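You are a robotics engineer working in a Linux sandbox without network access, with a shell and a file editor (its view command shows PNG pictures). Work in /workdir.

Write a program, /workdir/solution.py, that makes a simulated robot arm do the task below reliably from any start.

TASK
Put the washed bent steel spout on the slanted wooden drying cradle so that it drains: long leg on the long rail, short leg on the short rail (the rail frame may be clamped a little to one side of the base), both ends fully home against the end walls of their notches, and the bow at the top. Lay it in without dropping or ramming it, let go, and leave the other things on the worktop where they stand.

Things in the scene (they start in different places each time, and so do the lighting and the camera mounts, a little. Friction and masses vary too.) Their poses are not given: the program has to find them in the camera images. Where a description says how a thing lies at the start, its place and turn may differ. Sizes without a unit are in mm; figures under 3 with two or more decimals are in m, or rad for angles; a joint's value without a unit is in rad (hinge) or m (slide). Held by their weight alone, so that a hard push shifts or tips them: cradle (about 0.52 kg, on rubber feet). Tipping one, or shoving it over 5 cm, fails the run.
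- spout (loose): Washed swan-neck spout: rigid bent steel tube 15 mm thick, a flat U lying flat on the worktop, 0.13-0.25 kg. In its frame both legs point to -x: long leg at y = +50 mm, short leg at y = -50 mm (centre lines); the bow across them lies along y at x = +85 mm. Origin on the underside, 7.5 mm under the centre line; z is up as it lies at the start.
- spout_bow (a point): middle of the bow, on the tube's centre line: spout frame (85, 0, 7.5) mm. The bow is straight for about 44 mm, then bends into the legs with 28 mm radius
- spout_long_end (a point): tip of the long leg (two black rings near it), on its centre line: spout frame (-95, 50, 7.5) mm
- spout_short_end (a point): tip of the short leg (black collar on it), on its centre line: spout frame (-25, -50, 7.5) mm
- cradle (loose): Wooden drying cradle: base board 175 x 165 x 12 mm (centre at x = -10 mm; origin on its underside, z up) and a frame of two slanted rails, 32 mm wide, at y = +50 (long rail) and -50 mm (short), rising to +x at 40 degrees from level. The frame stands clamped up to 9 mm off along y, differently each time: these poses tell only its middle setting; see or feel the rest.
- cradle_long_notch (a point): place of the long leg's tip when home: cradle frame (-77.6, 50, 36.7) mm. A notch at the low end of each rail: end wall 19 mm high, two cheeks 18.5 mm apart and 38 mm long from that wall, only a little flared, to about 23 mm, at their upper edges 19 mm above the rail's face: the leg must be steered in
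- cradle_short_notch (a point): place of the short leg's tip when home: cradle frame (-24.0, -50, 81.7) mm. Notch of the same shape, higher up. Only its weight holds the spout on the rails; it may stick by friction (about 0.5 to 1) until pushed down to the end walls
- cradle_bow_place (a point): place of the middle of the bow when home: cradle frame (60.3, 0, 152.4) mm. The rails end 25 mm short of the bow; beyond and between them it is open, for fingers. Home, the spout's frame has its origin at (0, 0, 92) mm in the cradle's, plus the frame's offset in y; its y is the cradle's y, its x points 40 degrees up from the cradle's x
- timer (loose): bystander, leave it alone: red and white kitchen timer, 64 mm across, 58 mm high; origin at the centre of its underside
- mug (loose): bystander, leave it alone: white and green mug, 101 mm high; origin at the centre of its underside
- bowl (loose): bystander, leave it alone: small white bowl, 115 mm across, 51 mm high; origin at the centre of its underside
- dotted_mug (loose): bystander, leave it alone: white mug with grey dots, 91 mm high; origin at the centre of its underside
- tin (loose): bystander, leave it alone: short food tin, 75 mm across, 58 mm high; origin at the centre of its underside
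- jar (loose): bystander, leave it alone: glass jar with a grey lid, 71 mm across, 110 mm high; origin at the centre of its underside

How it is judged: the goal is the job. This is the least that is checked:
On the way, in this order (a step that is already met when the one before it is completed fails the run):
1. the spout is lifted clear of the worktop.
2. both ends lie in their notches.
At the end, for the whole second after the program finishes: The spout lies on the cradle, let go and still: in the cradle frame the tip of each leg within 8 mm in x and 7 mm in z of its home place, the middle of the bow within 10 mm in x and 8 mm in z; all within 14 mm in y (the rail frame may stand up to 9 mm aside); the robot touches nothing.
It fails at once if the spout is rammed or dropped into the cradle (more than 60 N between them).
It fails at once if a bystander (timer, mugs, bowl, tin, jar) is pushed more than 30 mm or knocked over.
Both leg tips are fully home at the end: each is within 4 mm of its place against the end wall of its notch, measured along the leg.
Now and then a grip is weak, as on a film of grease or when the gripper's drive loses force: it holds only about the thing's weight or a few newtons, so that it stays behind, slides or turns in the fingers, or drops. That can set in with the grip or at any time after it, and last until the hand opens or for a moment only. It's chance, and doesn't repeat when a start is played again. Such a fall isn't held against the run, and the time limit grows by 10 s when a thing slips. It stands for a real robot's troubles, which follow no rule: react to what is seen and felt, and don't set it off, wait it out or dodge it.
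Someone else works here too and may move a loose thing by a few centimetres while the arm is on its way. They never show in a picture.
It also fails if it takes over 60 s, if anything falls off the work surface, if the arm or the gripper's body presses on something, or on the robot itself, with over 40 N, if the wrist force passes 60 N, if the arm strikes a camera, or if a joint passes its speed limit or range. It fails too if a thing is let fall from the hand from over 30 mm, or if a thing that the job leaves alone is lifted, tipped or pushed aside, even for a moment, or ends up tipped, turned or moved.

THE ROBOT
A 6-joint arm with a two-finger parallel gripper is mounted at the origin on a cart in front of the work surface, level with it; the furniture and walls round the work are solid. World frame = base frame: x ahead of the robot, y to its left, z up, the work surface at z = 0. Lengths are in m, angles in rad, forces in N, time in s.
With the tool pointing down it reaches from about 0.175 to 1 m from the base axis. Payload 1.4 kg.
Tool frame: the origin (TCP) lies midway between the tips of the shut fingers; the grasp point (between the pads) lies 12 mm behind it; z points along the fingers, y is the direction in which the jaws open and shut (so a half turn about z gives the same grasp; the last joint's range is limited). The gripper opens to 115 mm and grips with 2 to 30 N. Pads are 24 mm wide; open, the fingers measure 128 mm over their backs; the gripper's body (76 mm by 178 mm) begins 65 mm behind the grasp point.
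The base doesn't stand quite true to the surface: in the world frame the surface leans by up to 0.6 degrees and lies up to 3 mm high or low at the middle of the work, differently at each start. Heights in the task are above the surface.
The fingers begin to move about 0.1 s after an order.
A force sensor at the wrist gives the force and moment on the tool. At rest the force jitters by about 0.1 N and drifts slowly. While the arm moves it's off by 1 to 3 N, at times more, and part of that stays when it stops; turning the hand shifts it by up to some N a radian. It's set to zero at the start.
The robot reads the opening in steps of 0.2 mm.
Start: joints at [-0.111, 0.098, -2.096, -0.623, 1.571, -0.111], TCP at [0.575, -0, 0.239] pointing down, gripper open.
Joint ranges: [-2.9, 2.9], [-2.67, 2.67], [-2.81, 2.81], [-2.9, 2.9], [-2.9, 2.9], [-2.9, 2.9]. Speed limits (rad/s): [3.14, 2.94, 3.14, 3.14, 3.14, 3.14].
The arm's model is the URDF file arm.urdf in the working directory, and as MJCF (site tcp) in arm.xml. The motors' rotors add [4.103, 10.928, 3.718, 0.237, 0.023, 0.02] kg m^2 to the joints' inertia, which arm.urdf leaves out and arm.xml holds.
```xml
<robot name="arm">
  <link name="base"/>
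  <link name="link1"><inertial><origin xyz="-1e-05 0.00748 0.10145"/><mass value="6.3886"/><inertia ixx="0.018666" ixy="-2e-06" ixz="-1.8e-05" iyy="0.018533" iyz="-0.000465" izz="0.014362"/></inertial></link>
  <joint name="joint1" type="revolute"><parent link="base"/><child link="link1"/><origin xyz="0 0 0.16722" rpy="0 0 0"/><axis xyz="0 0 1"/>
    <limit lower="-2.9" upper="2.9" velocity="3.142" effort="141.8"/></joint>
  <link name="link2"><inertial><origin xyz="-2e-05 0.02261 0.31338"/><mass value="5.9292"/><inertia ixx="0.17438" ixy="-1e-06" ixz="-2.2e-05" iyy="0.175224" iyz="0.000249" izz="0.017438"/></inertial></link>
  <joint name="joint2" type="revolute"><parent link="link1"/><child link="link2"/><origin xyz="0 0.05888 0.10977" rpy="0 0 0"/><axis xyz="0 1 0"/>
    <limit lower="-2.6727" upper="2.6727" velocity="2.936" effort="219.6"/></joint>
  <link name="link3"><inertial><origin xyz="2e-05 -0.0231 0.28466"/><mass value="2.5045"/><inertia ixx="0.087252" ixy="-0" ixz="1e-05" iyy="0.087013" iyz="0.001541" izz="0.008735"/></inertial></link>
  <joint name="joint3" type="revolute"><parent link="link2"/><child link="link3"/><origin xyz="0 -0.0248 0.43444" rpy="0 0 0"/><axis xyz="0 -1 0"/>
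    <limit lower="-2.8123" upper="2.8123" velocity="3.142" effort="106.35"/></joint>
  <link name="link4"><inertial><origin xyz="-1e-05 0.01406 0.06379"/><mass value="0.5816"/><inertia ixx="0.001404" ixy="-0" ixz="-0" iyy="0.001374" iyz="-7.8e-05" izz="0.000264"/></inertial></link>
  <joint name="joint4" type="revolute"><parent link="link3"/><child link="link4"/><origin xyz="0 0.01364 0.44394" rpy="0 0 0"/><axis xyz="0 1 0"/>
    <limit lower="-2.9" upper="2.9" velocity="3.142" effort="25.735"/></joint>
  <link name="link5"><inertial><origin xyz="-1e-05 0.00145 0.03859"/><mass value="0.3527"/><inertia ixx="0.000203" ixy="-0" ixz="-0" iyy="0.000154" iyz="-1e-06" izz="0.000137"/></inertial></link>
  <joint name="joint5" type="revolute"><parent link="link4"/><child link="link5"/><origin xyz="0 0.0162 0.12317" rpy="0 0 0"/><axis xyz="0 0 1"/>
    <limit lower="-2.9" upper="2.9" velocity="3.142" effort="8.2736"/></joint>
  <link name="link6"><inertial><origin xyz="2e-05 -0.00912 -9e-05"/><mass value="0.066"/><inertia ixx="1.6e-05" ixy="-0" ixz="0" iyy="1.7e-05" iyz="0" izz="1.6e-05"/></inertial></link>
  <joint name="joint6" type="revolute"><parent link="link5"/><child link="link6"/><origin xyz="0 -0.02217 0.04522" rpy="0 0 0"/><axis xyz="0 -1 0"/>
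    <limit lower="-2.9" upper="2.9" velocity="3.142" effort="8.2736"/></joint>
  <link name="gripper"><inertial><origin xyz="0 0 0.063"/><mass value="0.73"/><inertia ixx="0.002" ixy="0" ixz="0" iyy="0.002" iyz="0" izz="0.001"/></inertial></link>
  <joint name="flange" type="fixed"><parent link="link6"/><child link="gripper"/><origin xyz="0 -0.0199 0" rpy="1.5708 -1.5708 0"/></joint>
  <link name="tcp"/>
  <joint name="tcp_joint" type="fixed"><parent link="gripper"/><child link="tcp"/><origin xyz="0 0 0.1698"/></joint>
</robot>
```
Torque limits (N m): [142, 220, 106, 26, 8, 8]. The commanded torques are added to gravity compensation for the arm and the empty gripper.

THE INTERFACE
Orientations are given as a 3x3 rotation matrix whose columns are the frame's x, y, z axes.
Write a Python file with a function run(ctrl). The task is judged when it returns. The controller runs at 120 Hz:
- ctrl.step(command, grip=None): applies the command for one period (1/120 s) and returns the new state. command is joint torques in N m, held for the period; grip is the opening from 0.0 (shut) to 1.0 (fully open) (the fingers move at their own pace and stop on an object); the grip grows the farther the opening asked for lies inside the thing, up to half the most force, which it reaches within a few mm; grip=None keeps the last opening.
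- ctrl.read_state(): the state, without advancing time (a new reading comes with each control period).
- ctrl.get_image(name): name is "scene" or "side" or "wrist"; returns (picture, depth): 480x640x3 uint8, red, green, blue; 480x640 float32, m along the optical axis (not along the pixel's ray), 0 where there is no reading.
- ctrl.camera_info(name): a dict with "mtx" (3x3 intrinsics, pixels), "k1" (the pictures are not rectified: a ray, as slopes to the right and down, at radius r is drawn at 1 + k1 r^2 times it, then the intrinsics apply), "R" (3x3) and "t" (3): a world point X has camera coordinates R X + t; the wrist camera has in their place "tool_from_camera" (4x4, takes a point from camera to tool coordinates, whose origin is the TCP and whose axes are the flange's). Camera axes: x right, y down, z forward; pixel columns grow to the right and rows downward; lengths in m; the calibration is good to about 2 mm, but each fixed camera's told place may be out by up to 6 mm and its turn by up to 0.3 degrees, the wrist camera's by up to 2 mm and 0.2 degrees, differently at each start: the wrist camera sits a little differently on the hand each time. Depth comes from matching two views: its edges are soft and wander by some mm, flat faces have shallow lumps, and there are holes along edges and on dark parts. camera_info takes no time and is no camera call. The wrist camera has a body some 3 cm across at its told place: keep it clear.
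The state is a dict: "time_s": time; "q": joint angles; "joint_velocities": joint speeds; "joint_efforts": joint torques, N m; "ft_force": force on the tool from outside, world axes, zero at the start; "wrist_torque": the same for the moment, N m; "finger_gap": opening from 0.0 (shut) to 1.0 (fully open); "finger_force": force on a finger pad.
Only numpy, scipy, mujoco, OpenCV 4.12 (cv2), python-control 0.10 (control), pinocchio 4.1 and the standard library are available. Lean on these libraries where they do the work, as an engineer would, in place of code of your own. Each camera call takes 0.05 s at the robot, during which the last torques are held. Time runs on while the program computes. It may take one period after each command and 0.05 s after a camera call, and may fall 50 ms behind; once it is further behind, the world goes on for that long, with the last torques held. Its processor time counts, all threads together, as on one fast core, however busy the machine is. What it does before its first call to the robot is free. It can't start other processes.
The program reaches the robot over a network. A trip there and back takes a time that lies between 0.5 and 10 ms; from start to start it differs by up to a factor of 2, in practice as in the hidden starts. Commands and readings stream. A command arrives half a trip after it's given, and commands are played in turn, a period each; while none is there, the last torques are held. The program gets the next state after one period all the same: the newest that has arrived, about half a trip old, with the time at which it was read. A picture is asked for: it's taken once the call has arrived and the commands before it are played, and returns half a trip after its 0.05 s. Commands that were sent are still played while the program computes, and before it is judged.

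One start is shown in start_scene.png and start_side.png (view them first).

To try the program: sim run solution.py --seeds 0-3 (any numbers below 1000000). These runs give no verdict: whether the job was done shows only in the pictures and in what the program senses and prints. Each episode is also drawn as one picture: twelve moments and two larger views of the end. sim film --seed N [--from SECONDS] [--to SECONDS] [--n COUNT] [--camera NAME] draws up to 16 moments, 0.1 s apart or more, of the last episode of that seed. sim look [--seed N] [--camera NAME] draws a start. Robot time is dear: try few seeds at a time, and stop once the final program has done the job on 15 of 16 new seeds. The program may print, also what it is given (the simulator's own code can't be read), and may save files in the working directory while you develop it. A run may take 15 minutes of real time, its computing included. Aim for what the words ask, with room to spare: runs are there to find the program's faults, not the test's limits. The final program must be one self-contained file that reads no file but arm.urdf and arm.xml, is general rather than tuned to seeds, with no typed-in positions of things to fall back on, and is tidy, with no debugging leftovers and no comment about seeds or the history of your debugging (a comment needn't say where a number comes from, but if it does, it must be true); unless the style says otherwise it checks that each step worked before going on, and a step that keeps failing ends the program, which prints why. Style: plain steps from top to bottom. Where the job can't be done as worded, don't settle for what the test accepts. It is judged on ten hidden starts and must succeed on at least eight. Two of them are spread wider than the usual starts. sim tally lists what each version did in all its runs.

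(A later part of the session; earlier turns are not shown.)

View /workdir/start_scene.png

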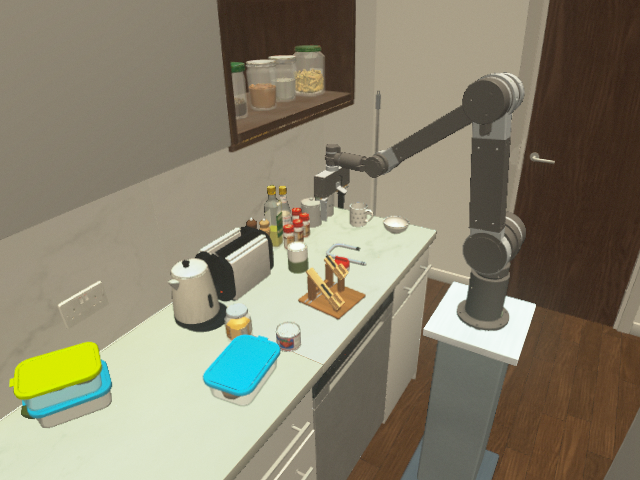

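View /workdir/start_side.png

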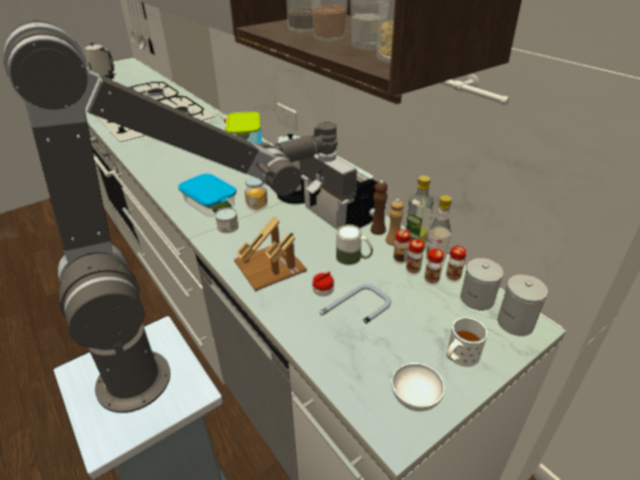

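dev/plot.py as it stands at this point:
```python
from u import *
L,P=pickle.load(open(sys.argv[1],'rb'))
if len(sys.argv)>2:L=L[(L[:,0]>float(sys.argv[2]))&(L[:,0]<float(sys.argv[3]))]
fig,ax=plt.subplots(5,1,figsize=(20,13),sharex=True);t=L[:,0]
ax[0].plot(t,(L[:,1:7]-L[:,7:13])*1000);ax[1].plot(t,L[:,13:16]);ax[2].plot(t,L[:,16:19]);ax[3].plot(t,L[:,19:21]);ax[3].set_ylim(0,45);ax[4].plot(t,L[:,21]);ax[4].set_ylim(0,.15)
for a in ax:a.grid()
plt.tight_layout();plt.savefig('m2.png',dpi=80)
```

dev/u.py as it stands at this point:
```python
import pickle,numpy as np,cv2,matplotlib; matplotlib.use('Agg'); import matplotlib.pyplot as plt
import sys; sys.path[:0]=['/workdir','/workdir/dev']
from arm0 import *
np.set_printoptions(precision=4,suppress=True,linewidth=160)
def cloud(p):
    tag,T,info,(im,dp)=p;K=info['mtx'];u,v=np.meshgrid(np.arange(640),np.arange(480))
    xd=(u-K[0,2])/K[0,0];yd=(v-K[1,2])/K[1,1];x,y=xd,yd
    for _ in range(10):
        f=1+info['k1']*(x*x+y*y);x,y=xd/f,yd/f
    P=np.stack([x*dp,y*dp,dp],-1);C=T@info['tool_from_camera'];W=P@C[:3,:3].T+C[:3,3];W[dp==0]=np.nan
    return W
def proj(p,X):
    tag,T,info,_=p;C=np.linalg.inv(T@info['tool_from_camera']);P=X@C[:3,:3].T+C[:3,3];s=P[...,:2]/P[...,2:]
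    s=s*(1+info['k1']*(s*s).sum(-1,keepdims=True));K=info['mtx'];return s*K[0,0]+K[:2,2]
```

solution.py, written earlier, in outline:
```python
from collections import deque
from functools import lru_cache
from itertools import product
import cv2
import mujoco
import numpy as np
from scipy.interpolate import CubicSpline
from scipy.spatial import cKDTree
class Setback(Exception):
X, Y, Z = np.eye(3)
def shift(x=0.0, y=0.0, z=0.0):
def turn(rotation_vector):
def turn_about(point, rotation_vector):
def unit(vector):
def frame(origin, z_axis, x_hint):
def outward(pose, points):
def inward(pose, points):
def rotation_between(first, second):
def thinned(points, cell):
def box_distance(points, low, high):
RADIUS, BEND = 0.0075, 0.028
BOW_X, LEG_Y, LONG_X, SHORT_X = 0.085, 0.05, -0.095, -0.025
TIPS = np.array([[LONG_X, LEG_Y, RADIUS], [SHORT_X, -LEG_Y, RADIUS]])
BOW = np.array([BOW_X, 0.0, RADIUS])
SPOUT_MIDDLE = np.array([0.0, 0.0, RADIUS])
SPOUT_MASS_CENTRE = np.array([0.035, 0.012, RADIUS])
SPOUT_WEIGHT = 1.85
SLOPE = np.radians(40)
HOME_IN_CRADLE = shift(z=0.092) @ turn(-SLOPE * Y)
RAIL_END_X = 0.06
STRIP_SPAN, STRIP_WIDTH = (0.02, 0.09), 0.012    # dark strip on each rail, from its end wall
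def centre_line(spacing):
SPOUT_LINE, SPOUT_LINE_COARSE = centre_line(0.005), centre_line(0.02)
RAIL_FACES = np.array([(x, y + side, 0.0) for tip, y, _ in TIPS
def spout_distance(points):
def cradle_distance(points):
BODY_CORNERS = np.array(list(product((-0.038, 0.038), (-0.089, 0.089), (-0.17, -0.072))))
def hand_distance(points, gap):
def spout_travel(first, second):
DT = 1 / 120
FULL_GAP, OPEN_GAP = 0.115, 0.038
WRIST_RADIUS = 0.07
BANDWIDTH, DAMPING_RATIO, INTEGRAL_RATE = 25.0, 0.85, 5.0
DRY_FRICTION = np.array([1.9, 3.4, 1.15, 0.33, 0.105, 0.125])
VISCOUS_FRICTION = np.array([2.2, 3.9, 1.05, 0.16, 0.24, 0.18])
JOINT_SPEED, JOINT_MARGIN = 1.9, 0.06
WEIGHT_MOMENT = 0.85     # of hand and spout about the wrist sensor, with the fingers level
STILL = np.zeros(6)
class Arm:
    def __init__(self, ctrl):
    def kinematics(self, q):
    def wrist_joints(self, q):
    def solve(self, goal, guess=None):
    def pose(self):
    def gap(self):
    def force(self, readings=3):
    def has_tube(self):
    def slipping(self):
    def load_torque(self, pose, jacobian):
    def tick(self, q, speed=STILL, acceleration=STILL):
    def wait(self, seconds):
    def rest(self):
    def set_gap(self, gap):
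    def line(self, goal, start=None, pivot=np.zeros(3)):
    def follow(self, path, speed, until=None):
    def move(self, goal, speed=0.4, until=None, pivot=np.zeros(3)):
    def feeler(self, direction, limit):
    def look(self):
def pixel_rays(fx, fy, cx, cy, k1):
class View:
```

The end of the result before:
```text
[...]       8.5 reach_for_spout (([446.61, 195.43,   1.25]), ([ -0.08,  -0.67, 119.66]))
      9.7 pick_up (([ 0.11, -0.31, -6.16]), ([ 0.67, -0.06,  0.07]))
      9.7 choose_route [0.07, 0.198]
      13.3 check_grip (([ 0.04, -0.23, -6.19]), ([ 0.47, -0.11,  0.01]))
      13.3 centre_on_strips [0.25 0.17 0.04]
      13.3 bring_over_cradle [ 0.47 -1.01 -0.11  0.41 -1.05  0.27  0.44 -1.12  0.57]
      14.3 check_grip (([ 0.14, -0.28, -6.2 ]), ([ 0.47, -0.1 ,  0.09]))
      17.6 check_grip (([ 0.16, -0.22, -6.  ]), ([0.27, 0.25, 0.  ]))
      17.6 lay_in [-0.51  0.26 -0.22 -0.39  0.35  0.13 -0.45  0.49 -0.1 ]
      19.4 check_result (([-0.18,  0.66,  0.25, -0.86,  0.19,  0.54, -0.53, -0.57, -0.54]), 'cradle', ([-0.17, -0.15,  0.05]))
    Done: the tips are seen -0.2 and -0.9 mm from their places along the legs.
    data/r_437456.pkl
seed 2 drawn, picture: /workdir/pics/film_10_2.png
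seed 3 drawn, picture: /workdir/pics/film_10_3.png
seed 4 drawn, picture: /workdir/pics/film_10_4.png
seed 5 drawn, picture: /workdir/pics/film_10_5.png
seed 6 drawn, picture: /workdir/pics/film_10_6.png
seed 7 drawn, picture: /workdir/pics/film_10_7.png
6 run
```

```bash
cd /workdir; python3 dev/plot.py data/r_429422.pkl 19.5 24; cat > dev/t3.py <<'E'
from u import pickle,np,plt,sys
import solution as S
class C: read_state=lambda s:dict(q=np.array([-0.111,0.098,-2.096,-0.623,1.571,-0.111]))
arm=S.Arm(C());fig,ax=plt.subplots(1,2,figsize=(18,12))
for a,f in zip(ax,sys.argv[1:]):
    L,P=pickle.load(open(f,'rb'));V=[S.View(*p[3],p[2],p[1],p[4]) for p in P[:4]]
    w=S.Worktop(V[:3]);s=S.see_spout(V[:3],w);h=S.see_cradle(V[:3],w);w.forget(s)
    for k in range(2):
        for side in (1,-1):
            g=S.frame(S.BOW,-S.Z,-side*S.Y)@S.shift(z=S.RADIUS);q=arm.solve(s@g);print(S.suits_cradle(arm,h,np.linalg.inv(g)),q,q is not None and w.room_round_hand(arm,q))
        fi,bo=S.hand_distance(S.inward(s@g,w.things),.038);print(w.things[fi<.003],w.things[bo<.008])
        if k==0:
            a.scatter(*w.things[:,:2].T,c=w.things[:,2],s=6,cmap='turbo');a.plot(*S.outward(s,S.SPOUT_LINE)[:,:2].T,'k');a.plot(*S.outward(s@g,S.BODY_CORNERS)[:,:2].T,'rx');a.set_aspect(1)
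            w.update(V[3]);s=S.see_spout(V[3:],w);w.forget(s)
plt.tight_layout();plt.savefig('m.png',dpi=80)
E
python3 dev/t3.py data/r_429422.pkl data/r_439768.pkl
```

View /workdir/m.png

View /workdir/m2.png

```text
True [-0.3036  0.6405 -2.1405 -1.2126  1.5778  0.7934] 0.004736527162574698
True [-0.3036  0.6405 -2.1405 -1.2126  1.5778 -2.3482] 0.004736527162574504
[] []
True [-0.3103  0.659  -2.0916 -1.1789  1.5763  0.8001] -0.0062935178856027936
True [-0.3103  0.659  -2.0916 -1.1789  1.5763 -2.3415] -0.0062935178856026825
[] [[ 0.6659 -0.0647  0.0642]
 [ 0.6597 -0.0571  0.0626]
 [ 0.662  -0.06    0.0658]
 [ 0.6582 -0.0535  0.0628]
 [ 0.6764 -0.0728  0.0697]
 [ 0.6713 -0.0685  0.0718]
 [ 0.6656 -0.0645  0.0674]
 [ 0.6692 -0.066   0.0691]
 [ 0.66   -0.0575  0.0681]
 [ 0.6618 -0.0596  0.0687]
 [ 0.6586 -0.0537  0.0679]
 [ 0.6555 -0.0474  0.0667]
 [ 0.677  -0.0724  0.0729]
 [ 0.6715 -0.0675  0.0733]
 [ 0.6652 -0.0636  0.0728]
 [ 0.6707 -0.0659  0.0761]
 [ 0.6596 -0.057   0.074 ]
 [ 0.6613 -0.0598  0.0725]
 [ 0.6581 -0.0535  0.0742]
 [ 0.654  -0.0424  0.0773]
 [ 0.6558 -0.0476  0.0746]
 [ 0.672  -0.0679  0.0799]
 [ 0.6655 -0.0638  0.0823]
 [ 0.6696 -0.0658  0.0781]
 [ 0.6598 -0.0572  0.0788]
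 [ 0.6627 -0.0599  0.0826]
 [ 0.6591 -0.054   0.0804]
 [ 0.6568 -0.0477  0.0828]
 [ 0.6776 -0.0723  0.0844]
 [ 0.6658 -0.0662  0.0856]
 [ 0.672  -0.0689  0.0873]
 [ 0.6772 -0.0717  0.0883]
 [ 0.6658 -0.0638  0.0865]
 [ 0.6686 -0.0651  0.0867]
 [ 0.6594 -0.0564  0.0866]
 [ 0.6632 -0.0597  0.0863]
 [ 0.6586 -0.0538  0.0862]
 [ 0.6559 -0.0472  0.0868]
 [ 0.6552 -0.0419  0.0867]
 [ 0.6773 -0.0723  0.0906]
 [ 0.6719 -0.0691  0.092 ]
 [ 0.677  -0.0718  0.0928]
 [ 0.6658 -0.0641  0.0912]
 [ 0.6676 -0.0659  0.0915]
 [ 0.6599 -0.0561  0.0901]
 [ 0.663  -0.0599  0.0937]
 [ 0.6588 -0.0539  0.093 ]
 [ 0.6657 -0.0492  0.096 ]
 [ 0.6563 -0.0475  0.0909]
 [ 0.6651 -0.0662  0.096 ]
 [ 0.672  -0.0667  0.0966]
 [ 0.6654 -0.0628  0.0976]
 [ 0.6715 -0.065   0.0983]
 [ 0.6598 -0.0547  0.0961]
 [ 0.6654 -0.0587  0.097 ]
 [ 0.6594 -0.0535  0.096 ]
 [ 0.6648 -0.0532  0.0987]
 [ 0.6581 -0.0479  0.097 ]
 [ 0.6632 -0.047   0.0977]
 [ 0.6592 -0.0418  0.0994]]
True [ 0.4497  0.7552 -1.8641 -1.058   1.5718  0.7857] -0.010919341096863402
True [ 0.4497  0.7552 -1.8641 -1.058   1.5718 -2.3559] -0.010919341093858486
[] [[0.6289 0.4285 0.0655]
 [0.6352 0.4276 0.0642]
 [0.6389 0.4275 0.0646]
 [0.6471 0.4304 0.0634]
 [0.6485 0.4316 0.065 ]
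 [0.6172 0.4372 0.0657]
 [0.6235 0.4326 0.0643]
 [0.6251 0.4322 0.0652]
 [0.6153 0.4408 0.0658]
 [0.6116 0.4466 0.0651]
 [0.6291 0.4311 0.0713]
 [0.6358 0.4293 0.0683]
 [0.6412 0.4289 0.0694]
 [0.6472 0.4315 0.0688]
 [0.648  0.4317 0.0718]
 [0.6232 0.4343 0.0716]
 [0.6271 0.4327 0.0714]
 [0.6175 0.4413 0.0717]
 [0.6182 0.439  0.0693]
 [0.6099 0.4483 0.0717]
 [0.6139 0.4452 0.071 ]
 [0.6048 0.4551 0.0691]
 [0.6082 0.4506 0.0707]
 [0.6027 0.4563 0.0699]
 [0.6294 0.432  0.0765]
 [0.6355 0.4294 0.0751]
 [0.6402 0.4281 0.0779]
 [0.6464 0.4311 0.0764]
 [0.6218 0.4351 0.0767]
 [0.6253 0.4349 0.0775]
 [0.6178 0.44   0.0774]
 [0.6197 0.4383 0.0772]
 [0.6104 0.447  0.0771]
 [0.6144 0.4442 0.0761]
 [0.6047 0.4538 0.0773]
 [0.6085 0.4504 0.0773]
 [0.6299 0.4316 0.0806]
 [0.6349 0.4309 0.0824]
 [0.6405 0.4293 0.0825]
 [0.6469 0.4308 0.0802]
 [0.6234 0.4367 0.0837]
 [0.6289 0.4333 0.0839]
 [0.6346 0.4321 0.0834]
 [0.6419 0.4322 0.0838]
 [0.6479 0.4332 0.0826]
 [0.6532 0.4367 0.0834]
 [0.6544 0.4367 0.0802]
 [0.6178 0.4417 0.0839]
 [0.6198 0.4404 0.0832]
 [0.6119 0.4463 0.0785]
 [0.6144 0.4458 0.0826]
 [0.605  0.4554 0.0836]
 [0.6089 0.4507 0.0828]
 [0.6323 0.4312 0.0848]
 [0.6417 0.4301 0.0845]
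 [0.6429 0.4311 0.0861]
 [0.6235 0.4372 0.0892]
 [0.6291 0.4377 0.0888]
 [0.6347 0.4363 0.0886]
 [0.6402 0.4367 0.0884]
 [0.6452 0.4361 0.09  ]
 [0.6526 0.4376 0.0849]
 [0.617  0.4419 0.0865]
 [0.6233 0.442  0.0899]
 [0.6288 0.4389 0.0897]
 [0.6472 0.4383 0.0894]
 [0.6119 0.4494 0.0853]
 [0.6178 0.4452 0.0899]
 [0.6042 0.4553 0.0865]
 [0.611  0.4527 0.0885]
 [0.6351 0.4375 0.0928]
 [0.6417 0.4368 0.0945]
 [0.6438 0.4374 0.0938]
 [0.6179 0.4435 0.0957]
 [0.6234 0.4406 0.0953]
 [0.6296 0.4388 0.093 ]
 [0.634  0.4387 0.0906]
 [0.6163 0.4455 0.0951]
 [0.6191 0.4443 0.0916]
 [0.6113 0.4512 0.0938]
 [0.6286 0.4372 0.1014]
 [0.6356 0.4359 0.1014]
 [0.6414 0.4352 0.1003]
 [0.6464 0.4367 0.1011]
 [0.6485 0.4372 0.1004]
 [0.6179 0.4416 0.1017]
 [0.6235 0.439  0.1009]
 [0.6267 0.4386 0.1018]
 [0.6514 0.4382 0.1019]
 [0.6111 0.4485 0.1008]
 [0.6144 0.4464 0.1018]
 [0.6102 0.4504 0.0977]
 [0.6285 0.4374 0.1068]
 [0.6352 0.4374 0.1074]
 [0.6405 0.436  0.1074]
 [0.6458 0.4365 0.1072]
 [0.648  0.4373 0.106 ]
 [0.6177 0.4428 0.1024]
 [0.623  0.4399 0.1076]
 [0.6284 0.4389 0.1071]
 [0.6317 0.4439 0.1075]
 [0.6386 0.439  0.1079]
 [0.6109 0.4492 0.1077]
 [0.6164 0.4451 0.1067]
 [0.6295 0.4379 0.1089]
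 [0.6359 0.4373 0.1104]
 [0.6413 0.4363 0.1099]
 [0.6472 0.4376 0.1082]
 [0.6175 0.444  0.1087]
 [0.6238 0.4432 0.1104]
 [0.6292 0.4422 0.1099]
 [0.6357 0.4386 0.111 ]
 [0.6173 0.4485 0.1093]]
True [ 0.452   0.755  -1.8652 -1.0573  1.5707  0.7886] -0.011416599088457446
True [ 0.452   0.755  -1.8652 -1.0573  1.5707 -2.353 ] -0.01141659908545933
[] [[0.6269 0.4315 0.0659]
 [0.634  0.4291 0.0658]
 [0.6471 0.4304 0.0634]
 [0.6485 0.4316 0.065 ]
 [0.6172 0.4372 0.0657]
 [0.624  0.4327 0.0654]
 [0.6153 0.4408 0.0658]
 [0.6116 0.4466 0.0651]
 [0.6256 0.4316 0.0673]
 [0.6358 0.4293 0.0683]
 [0.6412 0.4289 0.0694]
 [0.6472 0.4315 0.0688]
 [0.648  0.4317 0.0718]
 [0.6228 0.4329 0.0662]
 [0.6249 0.4322 0.066 ]
 [0.6175 0.4413 0.0717]
 [0.6182 0.439  0.0693]
 [0.6099 0.4483 0.0717]
 [0.6139 0.4452 0.071 ]
 [0.6048 0.4551 0.0691]
 [0.6082 0.4506 0.0707]
 [0.6027 0.4563 0.0699]
 [0.6294 0.432  0.0765]
 [0.6355 0.4294 0.0751]
 [0.6402 0.4281 0.0779]
 [0.6464 0.4311 0.0764]
 [0.6218 0.4351 0.0767]
 [0.6253 0.4349 0.0775]
 [0.6178 0.44   0.0774]
 [0.6197 0.4383 0.0772]
 [0.6104 0.447  0.0771]
 [0.6144 0.4442 0.0761]
 [0.6047 0.4538 0.0773]
 [0.6085 0.4504 0.0773]
 [0.6299 0.4316 0.0806]
 [0.6349 0.4309 0.0824]
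 [0.6405 0.4293 0.0825]
 [0.6469 0.4308 0.0802]
 [0.6234 0.4367 0.0837]
 [0.6289 0.4333 0.0839]
 [0.6346 0.4321 0.0834]
 [0.6419 0.4322 0.0838]
 [0.6479 0.4332 0.0826]
 [0.6532 0.4367 0.0834]
 [0.6544 0.4367 0.0802]
 [0.6178 0.4417 0.0839]
 [0.6198 0.4404 0.0832]
 [0.6119 0.4463 0.0785]
 [0.6144 0.4458 0.0826]
 [0.605  0.4554 0.0836]
 [0.6089 0.4507 0.0828]
 [0.6323 0.4312 0.0848]
 [0.6417 0.4301 0.0845]
 [0.6429 0.4311 0.0861]
 [0.6235 0.4372 0.0892]
 [0.6291 0.4377 0.0888]
 [0.6347 0.4363 0.0886]
 [0.6402 0.4367 0.0884]
 [0.6452 0.4361 0.09  ]
 [0.6526 0.4376 0.0849]
 [0.617  0.4419 0.0865]
 [0.6233 0.442  0.0899]
 [0.6288 0.4389 0.0897]
 [0.6472 0.4383 0.0894]
 [0.6119 0.4494 0.0853]
 [0.6178 0.4452 0.0899]
 [0.6042 0.4553 0.0865]
 [0.611  0.4527 0.0885]
 [0.6351 0.4375 0.0928]
 [0.6417 0.4368 0.0945]
 [0.6438 0.4374 0.0938]
 [0.6179 0.4435 0.0957]
 [0.6234 0.4406 0.0953]
 [0.6296 0.4388 0.093 ]
 [0.634  0.4387 0.0906]
 [0.6505 0.4397 0.0903]
 [0.6163 0.4455 0.0951]
 [0.6191 0.4443 0.0916]
 [0.6113 0.4512 0.0938]
 [0.6286 0.4372 0.1014]
 [0.6356 0.4359 0.1014]
 [0.6414 0.4352 0.1003]
 [0.6464 0.4367 0.1011]
 [0.6485 0.4372 0.1004]
 [0.6179 0.4416 0.1017]
 [0.6235 0.439  0.1009]
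 [0.6267 0.4386 0.1018]
 [0.6514 0.4382 0.1019]
 [0.6111 0.4485 0.1008]
 [0.6144 0.4464 0.1018]
 [0.6102 0.4504 0.0977]
 [0.6285 0.4374 0.1068]
 [0.6352 0.4374 0.1074]
 [0.6405 0.436  0.1074]
 [0.6458 0.4365 0.1072]
 [0.648  0.4373 0.106 ]
 [0.6177 0.4428 0.1024]
 [0.623  0.4399 0.1076]
 [0.6284 0.4389 0.1071]
 [0.6317 0.4439 0.1075]
 [0.6386 0.439  0.1079]
 [0.6109 0.4492 0.1077]
 [0.6164 0.4451 0.1067]
 [0.6295 0.4379 0.1089]
 [0.6359 0.4373 0.1104]
 [0.6413 0.4363 0.1099]
 [0.6472 0.4376 0.1082]
 [0.6175 0.444  0.1087]
 [0.6238 0.4432 0.1104]
 [0.6292 0.4422 0.1099]
 [0.6357 0.4386 0.111 ]
 [0.6414 0.4431 0.1097]
 [0.6173 0.4485 0.1093]
 [0.6226 0.4492 0.1088]]
```

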